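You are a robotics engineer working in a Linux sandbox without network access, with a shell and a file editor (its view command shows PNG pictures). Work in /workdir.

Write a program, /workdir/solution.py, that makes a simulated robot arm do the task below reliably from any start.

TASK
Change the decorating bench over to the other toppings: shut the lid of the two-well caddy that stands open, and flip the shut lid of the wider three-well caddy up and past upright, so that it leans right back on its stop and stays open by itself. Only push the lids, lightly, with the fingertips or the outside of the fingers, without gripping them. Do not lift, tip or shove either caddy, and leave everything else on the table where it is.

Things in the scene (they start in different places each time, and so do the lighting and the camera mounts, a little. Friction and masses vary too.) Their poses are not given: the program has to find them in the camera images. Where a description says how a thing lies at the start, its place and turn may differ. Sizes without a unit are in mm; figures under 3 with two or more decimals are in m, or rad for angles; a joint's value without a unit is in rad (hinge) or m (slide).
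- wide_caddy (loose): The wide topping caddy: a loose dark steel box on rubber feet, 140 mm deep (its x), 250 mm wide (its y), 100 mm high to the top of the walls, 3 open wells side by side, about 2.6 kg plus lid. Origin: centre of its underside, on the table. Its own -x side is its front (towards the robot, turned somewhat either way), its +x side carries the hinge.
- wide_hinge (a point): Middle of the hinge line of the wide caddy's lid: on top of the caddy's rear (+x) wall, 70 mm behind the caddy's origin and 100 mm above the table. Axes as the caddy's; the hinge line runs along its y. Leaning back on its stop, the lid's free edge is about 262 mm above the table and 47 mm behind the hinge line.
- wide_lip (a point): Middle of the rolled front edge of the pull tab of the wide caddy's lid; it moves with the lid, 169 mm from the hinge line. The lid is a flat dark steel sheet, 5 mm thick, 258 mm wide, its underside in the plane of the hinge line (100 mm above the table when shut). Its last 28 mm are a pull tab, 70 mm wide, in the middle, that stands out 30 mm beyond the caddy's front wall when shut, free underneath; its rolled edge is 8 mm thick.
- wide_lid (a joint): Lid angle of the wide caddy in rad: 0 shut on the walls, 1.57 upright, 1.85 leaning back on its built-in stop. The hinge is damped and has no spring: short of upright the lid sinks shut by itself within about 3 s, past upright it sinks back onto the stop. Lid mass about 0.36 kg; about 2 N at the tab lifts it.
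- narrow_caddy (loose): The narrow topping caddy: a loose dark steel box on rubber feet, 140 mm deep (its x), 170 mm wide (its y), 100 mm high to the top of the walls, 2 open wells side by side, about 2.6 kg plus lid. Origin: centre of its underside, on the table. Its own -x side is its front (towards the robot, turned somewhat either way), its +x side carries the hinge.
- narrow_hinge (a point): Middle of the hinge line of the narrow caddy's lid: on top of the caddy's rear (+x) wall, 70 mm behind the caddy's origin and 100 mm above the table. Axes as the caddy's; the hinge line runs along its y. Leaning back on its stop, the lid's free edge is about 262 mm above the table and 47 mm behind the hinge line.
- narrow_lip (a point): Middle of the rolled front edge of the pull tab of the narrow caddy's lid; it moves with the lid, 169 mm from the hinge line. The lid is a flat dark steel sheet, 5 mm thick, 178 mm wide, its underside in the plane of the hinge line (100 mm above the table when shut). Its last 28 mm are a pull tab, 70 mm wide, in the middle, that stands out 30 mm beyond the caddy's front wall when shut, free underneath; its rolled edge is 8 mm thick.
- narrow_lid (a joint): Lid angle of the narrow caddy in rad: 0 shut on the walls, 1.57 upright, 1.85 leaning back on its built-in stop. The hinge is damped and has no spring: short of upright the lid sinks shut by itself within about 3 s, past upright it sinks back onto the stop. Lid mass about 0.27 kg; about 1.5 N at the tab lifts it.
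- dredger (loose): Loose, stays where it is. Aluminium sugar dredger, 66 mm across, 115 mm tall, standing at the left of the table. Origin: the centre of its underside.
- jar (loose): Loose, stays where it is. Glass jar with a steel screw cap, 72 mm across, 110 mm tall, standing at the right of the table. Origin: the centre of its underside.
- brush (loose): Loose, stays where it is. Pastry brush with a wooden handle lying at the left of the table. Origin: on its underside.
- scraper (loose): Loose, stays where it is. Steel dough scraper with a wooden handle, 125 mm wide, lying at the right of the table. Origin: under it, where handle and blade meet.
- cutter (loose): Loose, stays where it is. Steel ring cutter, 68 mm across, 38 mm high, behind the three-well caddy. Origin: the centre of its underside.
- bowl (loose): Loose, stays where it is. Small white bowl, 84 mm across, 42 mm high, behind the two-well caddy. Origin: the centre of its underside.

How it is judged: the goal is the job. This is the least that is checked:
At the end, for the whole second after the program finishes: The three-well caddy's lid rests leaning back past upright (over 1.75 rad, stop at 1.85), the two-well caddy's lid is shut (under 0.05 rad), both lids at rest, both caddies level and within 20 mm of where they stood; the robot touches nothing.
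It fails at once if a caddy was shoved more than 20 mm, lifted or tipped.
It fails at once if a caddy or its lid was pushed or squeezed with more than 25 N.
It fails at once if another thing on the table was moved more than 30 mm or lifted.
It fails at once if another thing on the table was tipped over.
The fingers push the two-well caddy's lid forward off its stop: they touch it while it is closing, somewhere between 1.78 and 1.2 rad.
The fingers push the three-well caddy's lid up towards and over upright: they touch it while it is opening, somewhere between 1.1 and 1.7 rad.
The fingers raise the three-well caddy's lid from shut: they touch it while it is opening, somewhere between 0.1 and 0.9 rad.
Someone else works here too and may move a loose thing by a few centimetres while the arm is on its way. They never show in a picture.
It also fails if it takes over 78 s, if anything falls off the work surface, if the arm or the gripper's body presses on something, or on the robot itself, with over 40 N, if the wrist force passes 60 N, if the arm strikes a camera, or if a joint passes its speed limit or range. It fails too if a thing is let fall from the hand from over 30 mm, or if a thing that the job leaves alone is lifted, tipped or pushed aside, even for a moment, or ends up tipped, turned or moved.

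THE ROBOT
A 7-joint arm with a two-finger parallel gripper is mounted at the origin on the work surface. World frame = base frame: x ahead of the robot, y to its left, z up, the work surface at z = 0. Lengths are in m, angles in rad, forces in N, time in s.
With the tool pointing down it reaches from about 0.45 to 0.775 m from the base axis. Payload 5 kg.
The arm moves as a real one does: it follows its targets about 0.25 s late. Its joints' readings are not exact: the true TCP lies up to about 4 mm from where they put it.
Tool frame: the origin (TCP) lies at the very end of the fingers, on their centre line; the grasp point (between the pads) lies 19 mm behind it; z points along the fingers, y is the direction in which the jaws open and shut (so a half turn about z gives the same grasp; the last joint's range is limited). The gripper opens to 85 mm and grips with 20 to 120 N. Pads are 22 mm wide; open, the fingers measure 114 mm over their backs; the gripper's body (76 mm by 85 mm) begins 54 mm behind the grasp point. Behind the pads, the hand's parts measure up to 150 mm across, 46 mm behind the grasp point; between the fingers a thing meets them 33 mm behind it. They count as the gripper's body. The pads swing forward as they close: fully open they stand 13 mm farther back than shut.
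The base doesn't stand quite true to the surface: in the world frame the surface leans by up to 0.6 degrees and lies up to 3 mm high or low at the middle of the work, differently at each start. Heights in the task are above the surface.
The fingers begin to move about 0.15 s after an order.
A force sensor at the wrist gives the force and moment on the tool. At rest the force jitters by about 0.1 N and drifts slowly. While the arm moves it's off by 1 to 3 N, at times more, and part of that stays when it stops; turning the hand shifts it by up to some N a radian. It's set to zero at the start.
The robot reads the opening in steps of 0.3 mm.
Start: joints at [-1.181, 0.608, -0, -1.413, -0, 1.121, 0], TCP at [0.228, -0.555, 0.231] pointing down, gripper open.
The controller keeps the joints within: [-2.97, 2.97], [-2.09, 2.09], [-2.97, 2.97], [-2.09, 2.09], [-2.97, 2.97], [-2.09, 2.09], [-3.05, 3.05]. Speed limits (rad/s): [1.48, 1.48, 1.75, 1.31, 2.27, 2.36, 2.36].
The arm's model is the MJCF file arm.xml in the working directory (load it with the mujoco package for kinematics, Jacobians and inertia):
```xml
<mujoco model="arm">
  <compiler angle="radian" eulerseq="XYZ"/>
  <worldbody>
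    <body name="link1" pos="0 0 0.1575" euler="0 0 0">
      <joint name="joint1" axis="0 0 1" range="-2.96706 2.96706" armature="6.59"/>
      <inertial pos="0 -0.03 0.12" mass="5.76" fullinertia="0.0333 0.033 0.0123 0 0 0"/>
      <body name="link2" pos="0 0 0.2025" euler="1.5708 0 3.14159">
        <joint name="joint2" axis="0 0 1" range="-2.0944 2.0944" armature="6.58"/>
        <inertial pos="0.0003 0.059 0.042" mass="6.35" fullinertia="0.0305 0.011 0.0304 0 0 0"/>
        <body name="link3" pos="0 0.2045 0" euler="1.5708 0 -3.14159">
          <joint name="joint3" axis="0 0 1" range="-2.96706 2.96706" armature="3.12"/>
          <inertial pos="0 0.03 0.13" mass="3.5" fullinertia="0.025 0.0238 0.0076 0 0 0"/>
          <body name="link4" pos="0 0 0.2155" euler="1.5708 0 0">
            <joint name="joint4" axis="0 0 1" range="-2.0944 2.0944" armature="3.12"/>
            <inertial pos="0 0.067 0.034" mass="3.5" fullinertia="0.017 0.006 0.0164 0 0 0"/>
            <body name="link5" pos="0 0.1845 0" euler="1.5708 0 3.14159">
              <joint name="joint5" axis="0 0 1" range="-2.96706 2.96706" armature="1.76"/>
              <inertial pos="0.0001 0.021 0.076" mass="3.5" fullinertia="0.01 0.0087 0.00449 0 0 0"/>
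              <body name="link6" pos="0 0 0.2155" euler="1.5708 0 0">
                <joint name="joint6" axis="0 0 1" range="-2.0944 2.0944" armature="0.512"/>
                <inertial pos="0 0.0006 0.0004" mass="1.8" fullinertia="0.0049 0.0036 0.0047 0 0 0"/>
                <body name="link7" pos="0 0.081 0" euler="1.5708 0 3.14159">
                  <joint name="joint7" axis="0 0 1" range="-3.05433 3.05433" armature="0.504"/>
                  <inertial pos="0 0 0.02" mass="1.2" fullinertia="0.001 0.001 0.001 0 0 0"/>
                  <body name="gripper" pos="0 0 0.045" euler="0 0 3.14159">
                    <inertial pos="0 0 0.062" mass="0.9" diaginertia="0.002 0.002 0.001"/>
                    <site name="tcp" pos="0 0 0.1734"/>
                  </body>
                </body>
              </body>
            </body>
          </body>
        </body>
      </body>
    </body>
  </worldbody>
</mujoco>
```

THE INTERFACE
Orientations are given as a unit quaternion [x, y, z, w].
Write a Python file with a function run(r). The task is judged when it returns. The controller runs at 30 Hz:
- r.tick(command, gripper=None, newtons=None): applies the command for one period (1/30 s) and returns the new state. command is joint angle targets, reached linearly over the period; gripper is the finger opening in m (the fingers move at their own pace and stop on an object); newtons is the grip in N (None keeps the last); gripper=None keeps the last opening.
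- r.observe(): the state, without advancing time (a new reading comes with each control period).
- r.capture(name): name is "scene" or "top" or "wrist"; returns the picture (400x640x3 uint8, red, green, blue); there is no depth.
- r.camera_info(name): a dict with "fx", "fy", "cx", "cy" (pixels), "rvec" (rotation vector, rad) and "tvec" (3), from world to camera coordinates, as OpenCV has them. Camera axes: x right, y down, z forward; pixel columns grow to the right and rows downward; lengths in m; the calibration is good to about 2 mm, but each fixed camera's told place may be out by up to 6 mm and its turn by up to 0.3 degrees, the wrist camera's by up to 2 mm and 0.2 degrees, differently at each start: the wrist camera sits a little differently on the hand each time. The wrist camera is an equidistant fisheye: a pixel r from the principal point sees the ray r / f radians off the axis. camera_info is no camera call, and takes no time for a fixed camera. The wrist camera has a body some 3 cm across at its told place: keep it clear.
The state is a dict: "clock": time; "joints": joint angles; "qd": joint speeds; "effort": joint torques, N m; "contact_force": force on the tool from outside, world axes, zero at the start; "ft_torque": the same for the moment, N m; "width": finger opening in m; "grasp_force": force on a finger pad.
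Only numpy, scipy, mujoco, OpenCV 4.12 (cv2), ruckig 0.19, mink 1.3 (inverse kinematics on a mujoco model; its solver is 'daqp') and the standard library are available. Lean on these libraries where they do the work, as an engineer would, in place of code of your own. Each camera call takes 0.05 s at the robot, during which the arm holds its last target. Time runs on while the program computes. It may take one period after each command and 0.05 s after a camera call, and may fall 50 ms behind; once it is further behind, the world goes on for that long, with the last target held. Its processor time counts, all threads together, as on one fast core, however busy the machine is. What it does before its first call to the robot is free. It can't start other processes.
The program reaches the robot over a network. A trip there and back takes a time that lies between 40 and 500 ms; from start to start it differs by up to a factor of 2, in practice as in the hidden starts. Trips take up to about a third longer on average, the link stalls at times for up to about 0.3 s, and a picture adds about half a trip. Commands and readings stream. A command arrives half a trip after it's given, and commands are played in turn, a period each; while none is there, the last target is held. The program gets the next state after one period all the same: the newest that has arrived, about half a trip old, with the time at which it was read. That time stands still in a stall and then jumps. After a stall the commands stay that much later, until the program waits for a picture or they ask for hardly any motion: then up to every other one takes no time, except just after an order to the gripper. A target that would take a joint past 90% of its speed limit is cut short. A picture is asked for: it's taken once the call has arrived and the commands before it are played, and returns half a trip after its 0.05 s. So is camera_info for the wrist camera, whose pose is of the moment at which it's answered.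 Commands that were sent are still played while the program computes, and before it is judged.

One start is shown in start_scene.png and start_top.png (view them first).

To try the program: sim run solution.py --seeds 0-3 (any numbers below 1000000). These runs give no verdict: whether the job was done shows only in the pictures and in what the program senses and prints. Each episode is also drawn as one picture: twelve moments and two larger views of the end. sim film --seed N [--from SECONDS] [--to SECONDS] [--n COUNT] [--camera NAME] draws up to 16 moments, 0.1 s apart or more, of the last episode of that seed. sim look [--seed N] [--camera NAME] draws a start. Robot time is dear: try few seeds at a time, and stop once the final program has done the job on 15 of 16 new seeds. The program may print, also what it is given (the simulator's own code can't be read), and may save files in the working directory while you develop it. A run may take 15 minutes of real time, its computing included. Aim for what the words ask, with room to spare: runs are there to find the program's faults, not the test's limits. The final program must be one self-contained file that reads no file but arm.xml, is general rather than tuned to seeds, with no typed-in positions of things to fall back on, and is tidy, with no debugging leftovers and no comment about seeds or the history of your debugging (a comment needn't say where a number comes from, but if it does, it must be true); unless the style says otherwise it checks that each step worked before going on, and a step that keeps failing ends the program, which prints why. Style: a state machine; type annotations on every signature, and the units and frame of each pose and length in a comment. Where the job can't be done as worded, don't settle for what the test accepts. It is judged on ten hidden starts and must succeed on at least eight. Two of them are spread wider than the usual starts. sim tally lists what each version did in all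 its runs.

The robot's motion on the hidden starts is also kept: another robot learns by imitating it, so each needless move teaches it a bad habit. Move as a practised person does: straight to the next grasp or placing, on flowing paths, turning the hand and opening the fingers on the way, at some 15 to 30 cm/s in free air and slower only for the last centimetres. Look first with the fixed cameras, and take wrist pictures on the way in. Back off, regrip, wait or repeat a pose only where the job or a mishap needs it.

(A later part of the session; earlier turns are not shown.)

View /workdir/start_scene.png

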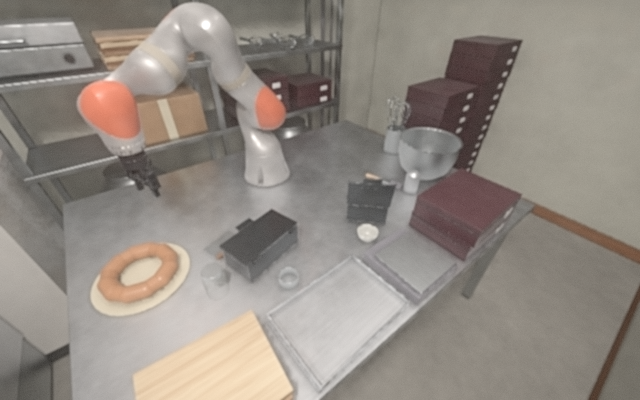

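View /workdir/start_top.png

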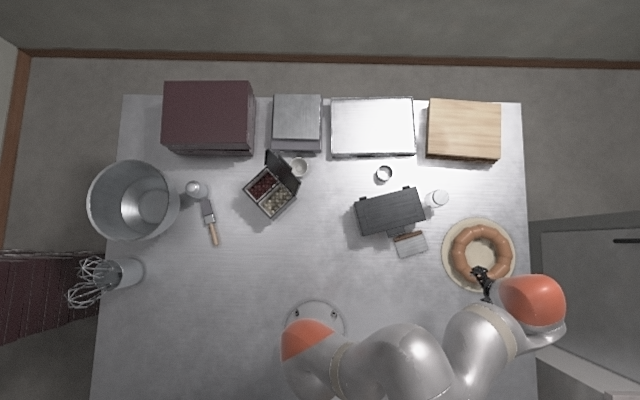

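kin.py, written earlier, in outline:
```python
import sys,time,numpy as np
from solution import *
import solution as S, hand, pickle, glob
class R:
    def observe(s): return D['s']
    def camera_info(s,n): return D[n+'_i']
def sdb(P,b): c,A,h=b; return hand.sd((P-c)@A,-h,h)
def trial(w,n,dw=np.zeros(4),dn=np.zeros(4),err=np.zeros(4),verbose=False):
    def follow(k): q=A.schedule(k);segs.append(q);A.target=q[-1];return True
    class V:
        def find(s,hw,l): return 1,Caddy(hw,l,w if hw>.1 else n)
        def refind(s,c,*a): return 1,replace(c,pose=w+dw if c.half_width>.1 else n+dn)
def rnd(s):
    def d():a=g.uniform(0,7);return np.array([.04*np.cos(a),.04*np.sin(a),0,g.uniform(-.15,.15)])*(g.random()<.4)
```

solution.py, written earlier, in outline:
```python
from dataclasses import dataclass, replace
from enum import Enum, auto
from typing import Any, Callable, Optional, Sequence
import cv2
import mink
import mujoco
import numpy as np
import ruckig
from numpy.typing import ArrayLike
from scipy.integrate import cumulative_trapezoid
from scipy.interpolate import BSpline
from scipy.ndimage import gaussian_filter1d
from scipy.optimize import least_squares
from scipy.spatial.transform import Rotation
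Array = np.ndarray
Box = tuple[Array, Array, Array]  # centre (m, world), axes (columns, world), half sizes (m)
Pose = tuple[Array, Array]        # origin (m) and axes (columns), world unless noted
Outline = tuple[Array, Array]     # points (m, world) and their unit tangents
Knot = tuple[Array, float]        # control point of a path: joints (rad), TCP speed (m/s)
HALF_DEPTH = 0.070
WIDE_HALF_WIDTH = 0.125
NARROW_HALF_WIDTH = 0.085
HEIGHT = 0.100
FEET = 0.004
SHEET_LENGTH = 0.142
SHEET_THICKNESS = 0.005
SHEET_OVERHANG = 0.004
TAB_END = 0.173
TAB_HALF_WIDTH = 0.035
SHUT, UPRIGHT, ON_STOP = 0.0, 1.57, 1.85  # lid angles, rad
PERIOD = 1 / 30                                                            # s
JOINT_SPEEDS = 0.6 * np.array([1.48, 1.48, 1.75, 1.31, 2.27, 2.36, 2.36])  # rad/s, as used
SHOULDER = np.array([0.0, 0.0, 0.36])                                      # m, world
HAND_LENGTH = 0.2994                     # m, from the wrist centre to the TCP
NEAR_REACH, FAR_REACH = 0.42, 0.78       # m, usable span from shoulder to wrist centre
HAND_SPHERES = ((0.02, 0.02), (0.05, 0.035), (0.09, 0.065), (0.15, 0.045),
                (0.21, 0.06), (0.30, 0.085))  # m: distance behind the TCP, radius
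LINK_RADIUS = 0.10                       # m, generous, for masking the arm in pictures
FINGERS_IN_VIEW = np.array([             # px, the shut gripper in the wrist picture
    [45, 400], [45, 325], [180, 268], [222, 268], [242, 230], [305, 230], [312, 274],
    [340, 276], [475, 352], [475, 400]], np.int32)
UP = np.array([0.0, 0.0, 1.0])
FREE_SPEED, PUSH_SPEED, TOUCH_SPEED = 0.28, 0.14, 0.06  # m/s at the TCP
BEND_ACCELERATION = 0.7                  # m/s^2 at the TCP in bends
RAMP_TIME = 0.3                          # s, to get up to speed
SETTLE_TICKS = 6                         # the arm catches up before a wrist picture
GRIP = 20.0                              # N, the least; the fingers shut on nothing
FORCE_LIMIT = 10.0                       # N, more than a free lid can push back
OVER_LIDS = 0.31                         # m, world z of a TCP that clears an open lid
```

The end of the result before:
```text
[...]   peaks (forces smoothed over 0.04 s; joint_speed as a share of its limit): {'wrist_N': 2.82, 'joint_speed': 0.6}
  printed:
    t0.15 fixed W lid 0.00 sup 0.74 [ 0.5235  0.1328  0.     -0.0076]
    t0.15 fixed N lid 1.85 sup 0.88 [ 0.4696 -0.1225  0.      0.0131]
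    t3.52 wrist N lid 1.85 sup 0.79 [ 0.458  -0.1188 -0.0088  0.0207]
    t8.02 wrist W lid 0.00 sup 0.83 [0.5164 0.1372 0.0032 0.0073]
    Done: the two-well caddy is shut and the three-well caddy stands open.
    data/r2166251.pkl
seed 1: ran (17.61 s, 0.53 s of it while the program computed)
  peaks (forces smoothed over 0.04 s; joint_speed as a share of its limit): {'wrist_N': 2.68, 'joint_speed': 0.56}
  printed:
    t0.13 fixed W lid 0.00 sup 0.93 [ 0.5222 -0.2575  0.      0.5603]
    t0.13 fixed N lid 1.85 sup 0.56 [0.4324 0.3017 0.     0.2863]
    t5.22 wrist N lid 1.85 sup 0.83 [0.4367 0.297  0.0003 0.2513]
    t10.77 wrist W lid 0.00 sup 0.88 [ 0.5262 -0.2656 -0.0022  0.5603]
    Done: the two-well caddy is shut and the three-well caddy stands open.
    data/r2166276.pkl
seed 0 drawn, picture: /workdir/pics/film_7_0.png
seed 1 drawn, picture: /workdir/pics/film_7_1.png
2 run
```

```bash
cd /workdir; cat > show.py <<'E'
import sys,pickle
from solution import *
def view(p):
    v=View(p['image'],p['info'],p['pose'],p['on_wrist'])
    if not p['on_wrist']: v.clear=p['clear']
    return v
def draw(p,cs=None):
    v=view(p);im=(255*(p['image'][...,::-1]/255)**.7).astype(np.uint8);im[v.clear==0,0]=140;k=1 if v.on_wrist else 2
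    im=cv2.resize(im,None,fx=k,fy=k)
    for c in cs or [Caddy(*f[1:4]) for f in p['fits']]:
        o=c.outline(v.eye,.006);d,_=v.edges(o,3.)
        for q,e in zip((v.project(o[0])+.5)*k-.5,d): cv2.circle(im,np.round(q).astype(int).tolist(),1,(0,255,0) if abs(e)<1.5 else (0,0,255),-1)
    return im if k==1 else im[200:600,320:960]
if __name__=='__main__':
    I=[draw(p) for f in sys.argv[2:] for i,p in enumerate(pickle.load(open(f,'rb'))[1]) if str(i) in sys.argv[1]]
    I+=[0*I[0]]*(-len(I)%3)
    cv2.imwrite('m.png',np.vstack([np.hstack(I[k:k+3]) for k in range(0,len(I),3)]))
E
python show.py 124578 data/r2166251.pkl data/r2166276.pkl
```

View /workdir/m.png

View /workdir/pics/film_7_0.png

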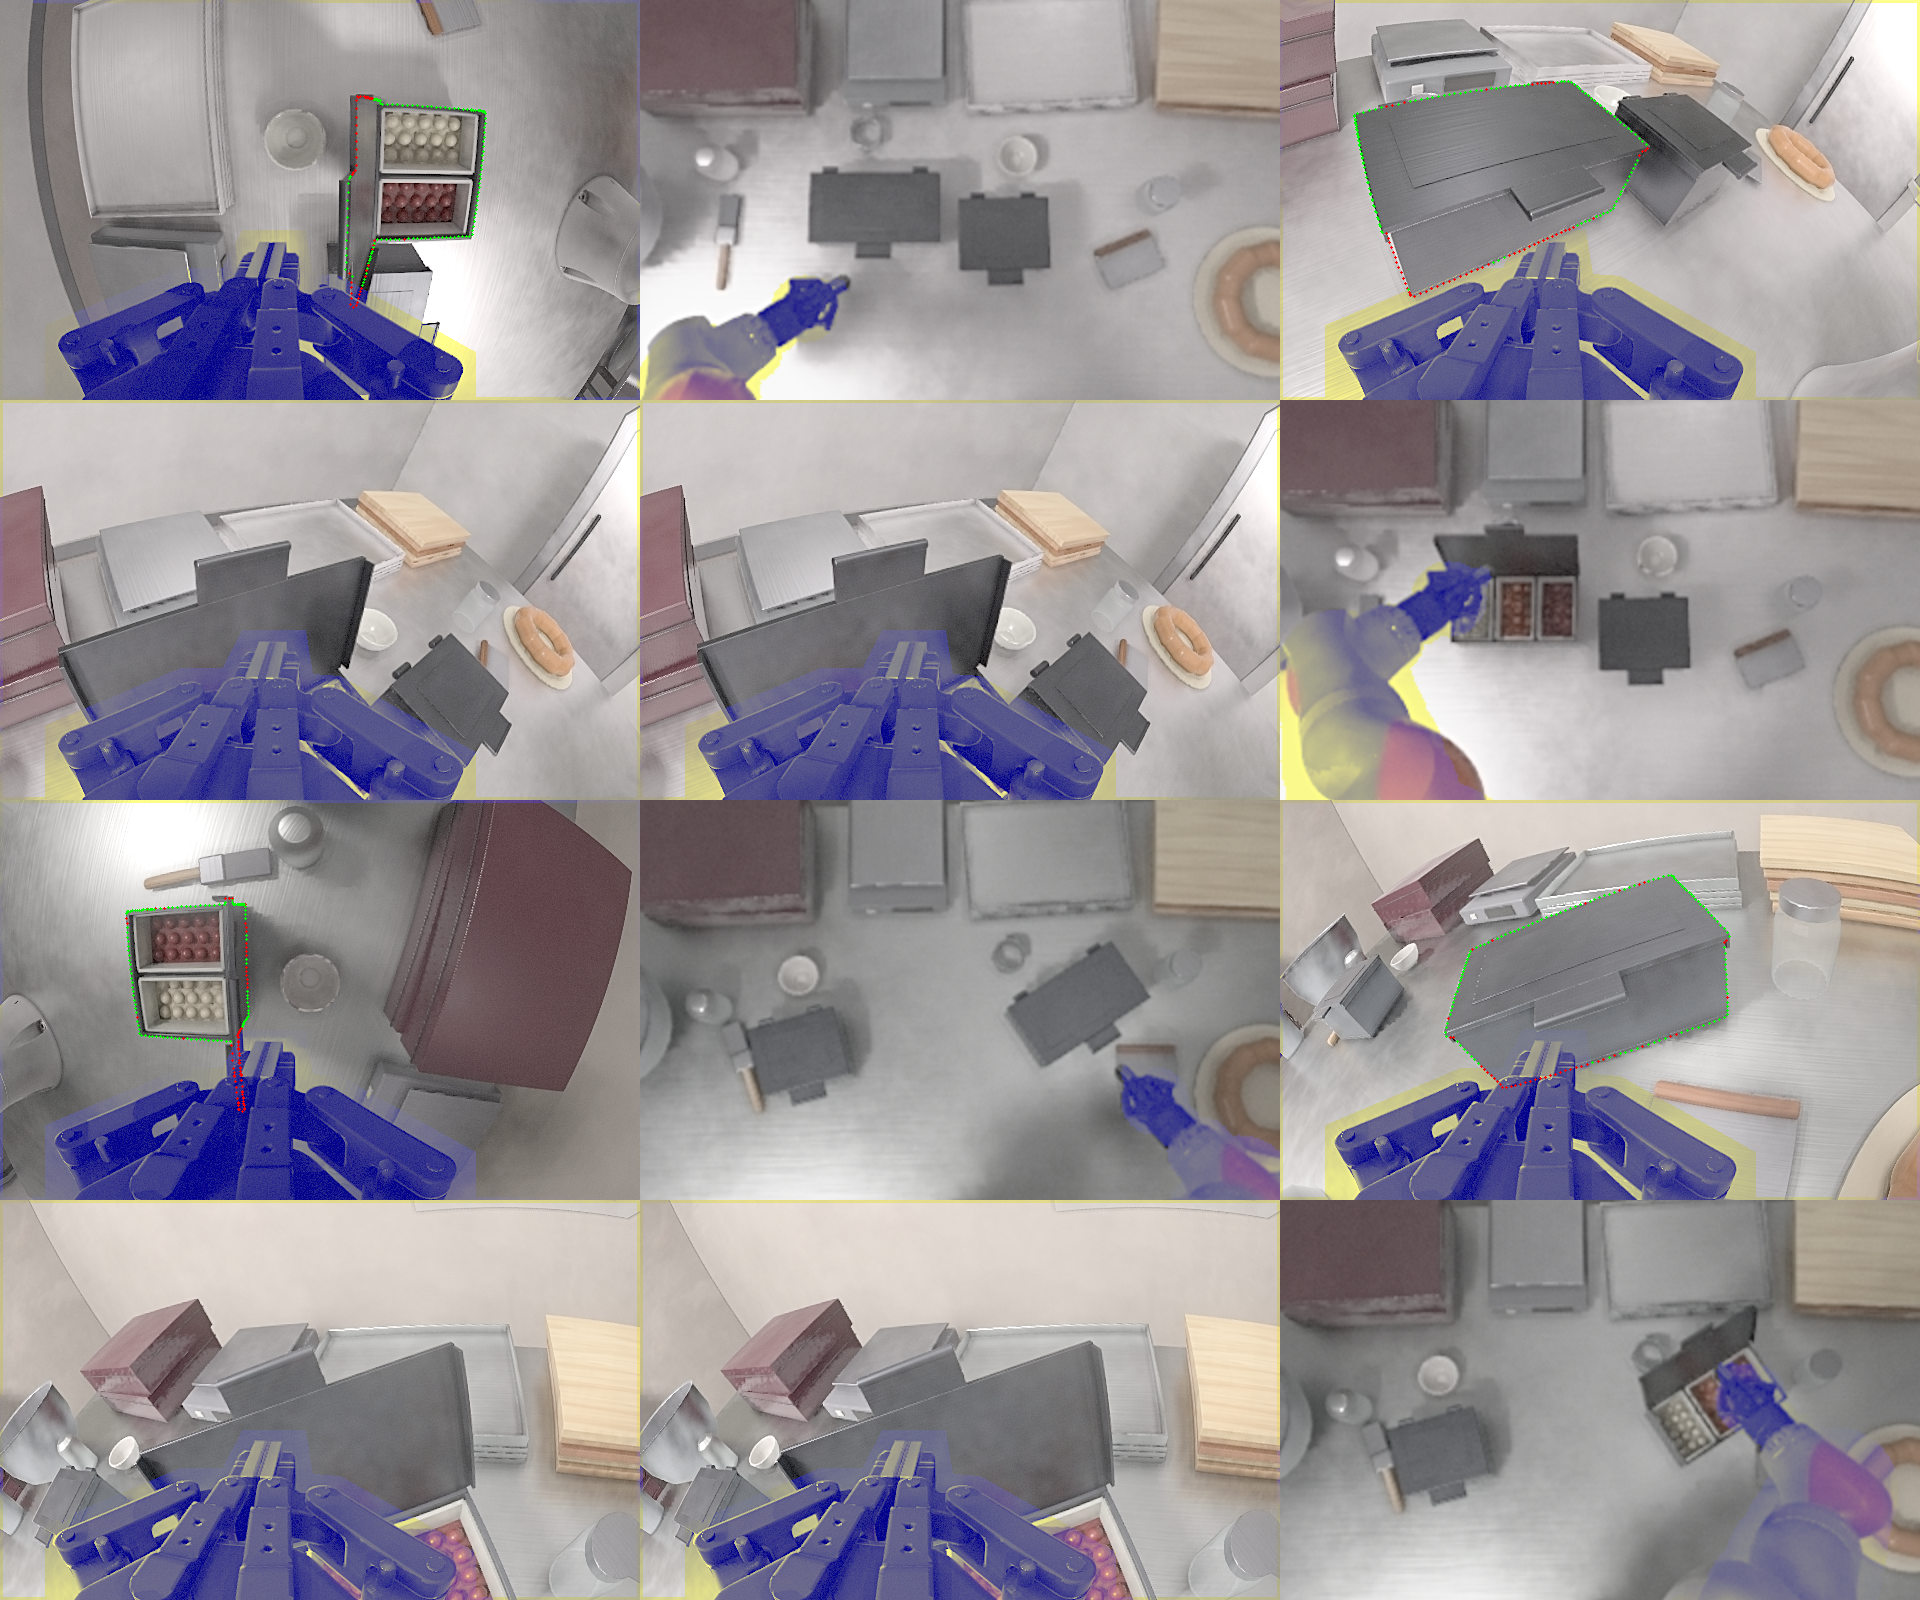

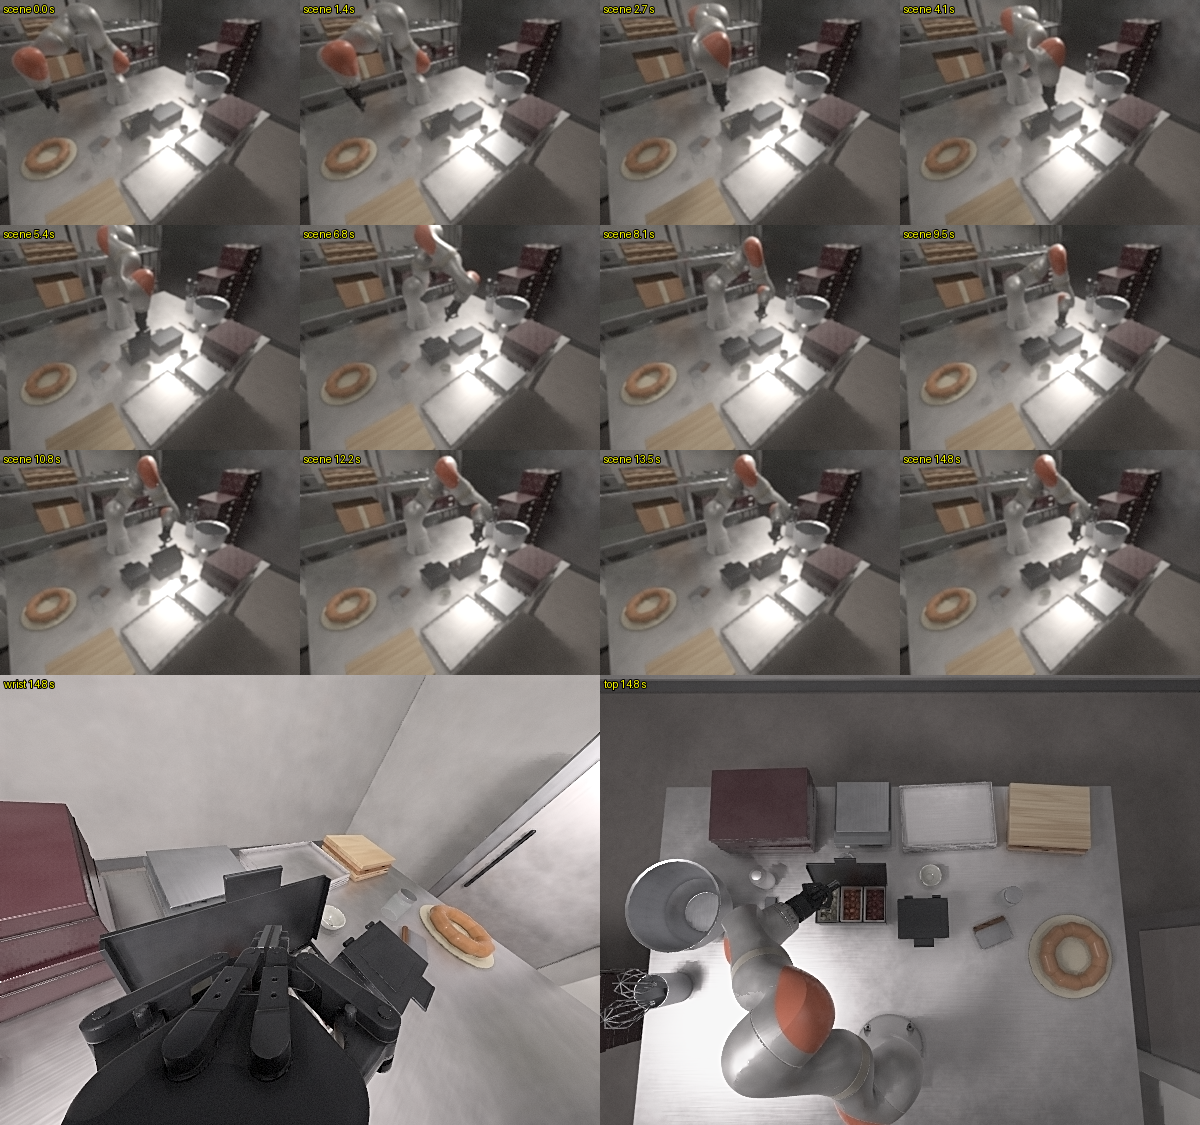

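```bash
cd /workdir; cat > zoom.py <<'E'
from show import *
import itertools
def wire(p,c,k=3):
    v=view(p);im=(255*(p['image'][...,::-1]/255)**.7).astype(np.uint8);im=cv2.resize(im,None,fx=k,fy=k,interpolation=cv2.INTER_CUBIC)
    for ce,A,h in c.boxes():
        for a in range(3):
            P=np.roll([(t,i,j) for t in np.linspace(-1,1,int(h[a]/.003)+2) for i in(-1,1) for j in (-1,1)],a,1)*h@A.T+ce
            for q in (v.project(P)+.5)*k-.5: cv2.circle(im,np.round(q).astype(int).tolist(),1,(0,255,0),-1)
    m=v.project(c.point([0,0,.08]))*k
    return cv2.getRectSubPix(im,(1000,720),m.round().tolist())
if __name__=='__main__':
    R=[]
    for f in sys.argv[1:]:
        P=[p for p in pickle.load(open(f,'rb'))[1] if p['on_wrist'] and p['fits']][:2]
        R.append(np.hstack([wire(p,Caddy(*p['fits'][0][1:4])) for p in P]))
        for p in P: print(p['state']['qd'].round(3))
    cv2.imwrite('m.png',np.vstack(R))
E
python zoom.py data/r2166251.pkl data/r2166276.pkl
cat > trace.py <<'E'
from kin import *
A=Arm(R());T,P=pickle.load(open(sys.argv[1],'rb'))
print([round(p['state']['clock'],2) for p in P])
for q,o in T[::int(sys.argv[4])]:
    if float(sys.argv[2])<o['clock']<float(sys.argv[3]): print('%.2f'%o['clock'],A.pose(q)[0]*1000//1,(A.pose(o['joints'])[0]*1000).round(1),o['contact_force'].round(1))
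E
python trace.py data/r2166251.pkl 2.7 13.5 3
```

View /workdir/m.png

```text
[0.031 0.004 0.    0.003 0.    0.    0.042]
[ 0.033  0.021 -0.002 -0.005 -0.03  -0.001  0.036]
[ 0.035  0.002 -0.     0.006  0.    -0.001 -0.027]
[-0.032  0.014  0.001 -0.002  0.022 -0.001 -0.024]
[0.15, 3.52, 7.76, 7.88, 8.02, 12.59, 12.93, 13.26, 13.4, 13.53]
2.79 [ 614. -158.  311.] [ 583.3 -238.1  313.9] [ 1.1  0.3 -1.6]
2.89 [ 620. -137.  310.] [ 594.6 -212.5  313.4] [ 0.3 -2.2  1.1]
2.99 [ 623. -125.  310.] [ 604.5 -186.9  312.7] [ 0.3 -2.   0.5]
3.09 [ 624. -121.  310.] [ 612.5 -163.5  311.9] [1.1 3.3 0.7]
3.18 [ 624. -121.  309.] [ 617.8 -146.4  311.1] [ 0.5  0.6 -0.7]
3.29 [ 624. -121.  309.] [ 621.4 -133.1  310.6] [ 0.7  0.9 -0.3]
3.53 [ 624. -121.  309.] [ 624.1 -122.6  310.1] [ 0.6  0.4 -0.6]
3.64 [ 624. -121.  307.] [ 624.4 -121.4  310. ] [-0.  -0.2 -0.5]
3.75 [ 625. -120.  297.] [ 624.6 -120.9  309.8] [ 0.2 -0.1 -0.1]
3.84 [ 627. -118.  280.] [ 624.8 -120.5  308.1] [ 0.4 -0.1  1.1]
3.95 [ 628. -117.  261.] [ 625.6 -119.8  301.5] [0.1 0.4 0.8]
4.04 [ 627. -116.  245.] [ 626.6 -118.9  291.1] [ 0.2 -0.2  1.9]
4.14 [ 625. -116.  234.] [ 627.5 -117.7  276.2] [ 0.4 -2.1 -0.6]
4.24 [ 620. -116.  228.] [ 627.7 -116.7  260.9] [ 0.8 -0.6  0.5]
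4.35 [ 611. -116.  228.] [ 626.4 -116.   246.9] [ 0.9 -0.7 -1.5]
4.44 [ 603. -116.  230.] [ 623.2 -115.8  238.4] [ 0.9 -0.1 -0.9]
4.53 [ 597. -116.  232.] [ 618.  -115.7  233.6] [ 0.9  0.9 -1.3]
4.64 [ 591. -117.  234.] [ 610.8 -115.8  231.9] [ 1.2  0.  -0.5]
4.74 [ 584. -117.  236.] [ 604.  -115.9  232.2] [ 0.4 -0.7  0.2]
4.84 [ 578. -117.  238.] [ 597.6 -116.1  233.4] [ 1.2 -0.2  1. ]
4.94 [ 570. -117.  239.] [ 591.2 -116.2  234.9] [2.  0.  1.6]
5.04 [ 560. -117.  241.] [ 584.6 -116.3  236.5] [ 0.8 -0.8 -0.4]
5.15 [ 549. -118.  242.] [ 576.6 -116.5  238.3] [-0.7 -0.6 -1.8]
5.24 [ 536. -118.  243.] [ 568.9 -116.7  239.8] [ 1.5 -1.2 -0. ]
5.34 [ 522. -118.  244.] [ 559.  -117.   241.3] [ 1.2 -0.1 -0.2]
5.44 [ 508. -119.  244.] [ 547.7 -117.3  242.6] [0.5 0.1 0.1]
5.54 [ 494. -118.  245.] [ 535.2 -117.6  243.5] [0.8 0.2 0.7]
5.65 [ 481. -115.  245.] [ 520.8 -118.   244.4] [-0.1 -0.   0.6]
5.74 [ 469. -106.  246.] [ 508.3 -117.8  245. ] [ 1.1 -1.4  1.1]
5.84 [459. -93. 246.] [ 494.7 -115.5  245.5] [ 0.6 -2.  -0.7]
5.94 [449. -77. 246.] [ 482.  -109.9  245.9] [ 1.  -1.   0.8]
6.05 [440. -59. 244.] [469.5 -99.5 246.1] [-0.1 -1.2  0.5]
6.15 [430. -40. 240.] [459.2 -86.4 245.8] [-0.8 -0.6  1.2]
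6.24 [420. -22. 235.] [450.1 -72.5 244.7] [-1.3 -1.6  1.2]
6.34 [412.  -5. 228.] [440.3 -55.5 242. ] [-1.  -1.6  1.3]
6.45 [405.  11. 222.] [429.7 -36.5 237.4] [ 0.3  0.2 -0.2]
6.54 [399.  26. 215.] [421.4 -20.9 232.6] [-1.2 -2.   0.3]
6.64 [395.  42. 207.] [413.1  -4.6 226.7] [ 1.2 -0.9  0.4]
6.74 [391.  58. 199.] [406.   10.9 220.2] [ 0.5 -0.6  0.8]
6.84 [389.  75. 191.] [400.2  26.1 213.3] [ 1.5 -1.   1.5]
6.94 [387.  94. 182.] [395.7  41.6 206. ] [0.3 0.4 0.8]
7.05 [385. 115. 172.] [392.1  59.1 197.6] [ 0.4 -1.4  1. ]
7.14 [381. 138. 161.] [389.9  75.  190. ] [-0.3  0.9  2.6]
7.25 [377. 160. 149.] [387.5  95.5 180.3] [-0.6  1.1 -1.6]
7.34 [373. 178. 140.] [385.4 114.5 171.3] [ 2.8 -0.9  0.2]
7.44 [370. 188. 134.] [382.4 136.  160.9] [-1.8  3.1 -1.5]
7.54 [369. 191. 133.] [378.6 155.9 151.1] [-0.5  1.9 -1.8]
8.14 [369. 191. 132.] [369.4 190.6 133.2] [-0.4 -0.4 -0.3]
8.24 [369. 190. 130.] [369.4 190.9 133.1] [-0.2 -0.3 -0.2]
8.34 [371. 189. 121.] [369.4 191.  132.8] [-0.4 -0.5  0.4]
8.44 [375. 186. 106.] [369.8 190.9 131.1] [-1.  -0.5  0.4]
8.54 [381. 181.  91.] [371.1 190.1 125.7] [-0.3 -0.1  0.1]
8.64 [388. 176.  80.] [373.9 188.3 116.1] [-0.7 -2.  -0.3]
8.73 [396. 170.  74.] [377.6 185.5 105.2] [0.7 0.2 0.5]
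8.84 [405. 164.  71.] [383.5 180.8  92.8] [-1.3  0.1 -1.8]
8.94 [411. 160.  70.] [390.4 175.6  83.9] [-1.6 -1.  -1.4]
9.03 [416. 156.  70.] [397.2 170.6  78.2] [-0.2 -1.4  1. ]
9.14 [419. 154.  73.] [404.6 165.2  74. ] [ 0.4 -0.4 -0.1]
9.24 [420. 154.  79.] [410.5 161.1  72.3] [ 0.  -0.3 -1.6]
9.34 [419. 154.  85.] [414.9 158.   73.3] [ 0.5 -0.3 -1.2]
9.44 [419. 154.  92.] [417.5 156.2  76.6] [-0.3 -0.1  0.2]
9.54 [419. 154.  98.] [418.7 155.4  81.2] [ 0.3 -0.3 -1.8]
9.64 [419. 154. 106.] [419.2 155.   86.1] [ 1.1 -1.3 -0.3]
9.74 [419. 154. 114.] [419.2 154.8  90.9] [-0.1  0.  -2.5]
9.84 [421. 154. 124.] [419.3 154.8  96.8] [ 0.1  0.2 -1.9]
9.94 [423. 154. 136.] [419.5 154.8 103.7] [-0.2  0.4 -3.4]
10.04 [427. 154. 148.] [420.1 154.8 111.9] [ 0.1  0.3 -3.2]
10.13 [433. 154. 161.] [421.2 154.9 120.6] [ 0.5 -0.3 -4.4]
10.24 [439. 154. 173.] [423.6 155.  132.2] [-2.   0.1 -2.1]
10.33 [447. 154. 185.] [426.8 155.1 142.8] [-0.  -1.9 -3.4]
10.45 [456. 155. 196.] [432.4 155.1 156.8] [-2.9 -0.9 -2.3]
10.54 [466. 155. 206.] [438.  155.2 167.6] [-1.4 -1.8 -0.6]
10.65 [476. 155. 215.] [445.9 155.4 180.1] [-1.9 -1.6 -0.1]
10.74 [488. 155. 223.] [453.5 155.5 190.1] [-1.8 -1.8 -0.3]
10.84 [500. 155. 230.] [462.7 155.6 200.3] [-2.9 -1.6 -2.1]
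10.94 [513. 155. 236.] [472.8 155.7 209.8] [-2.1 -1.4 -0.8]
11.05 [526. 155. 241.] [484.7 155.8 218.9] [-0.8 -0.2  0.2]
11.14 [539. 155. 245.] [495.4 155.9 225.8] [-3.8 -0.6  0.5]
11.24 [553. 155. 249.] [507.6 156.  232.3] [-2.3  0.3  0.2]
11.34 [566. 155. 251.] [520.4 156.  237.8] [-2.2 -0.5 -0.1]
11.44 [580. 155. 252.] [533.5 156.1 242.6] [-1.6 -2.2 -1.8]
11.53 [594. 155. 252.] [545.7 156.2 246.1] [-1.6 -2.  -1.2]
11.64 [599. 155. 252.] [560.5 156.3 249.1] [-0.9 -1.7  0.9]
11.74 [596. 155. 253.] [574.1 156.4 250.9] [ 0.4 -2.4 -0.8]
11.84 [587. 156. 254.] [585.4 156.3 251.8] [ 0.  -1.1 -0.4]
11.94 [576. 156. 255.] [591.5 156.1 252.5] [ 1.7 -0.4 -0.7]
12.04 [566. 155. 257.] [591.8 156.1 253.2] [ 0.7 -0.6 -0.9]
12.14 [562. 155. 257.] [586.9 156.1 254.2] [ 1.1 -0.5 -1.1]
12.24 [561. 155. 257.] [579.2 156.1 255.3] [ 0.1  0.3 -0.9]
12.34 [561. 155. 257.] [571.8 156.  256.4] [-0.4  0.3 -0.3]
12.44 [561. 155. 257.] [566.9 155.8 257. ] [-1.2  0.2 -0. ]
12.69 [561. 155. 257.] [562.4 155.6 257.6] [-0.3 -0.4 -0.6]
12.78 [561. 155. 257.] [562.  155.5 257.7] [-0.3 -0.2 -0.4]
13.03 [561. 155. 257.] [561.7 155.5 257.7] [ 0.1 -0.5 -0.6]
13.13 [561. 155. 257.] [561.6 155.5 257.7] [-0.  -0.1 -0.3]
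```

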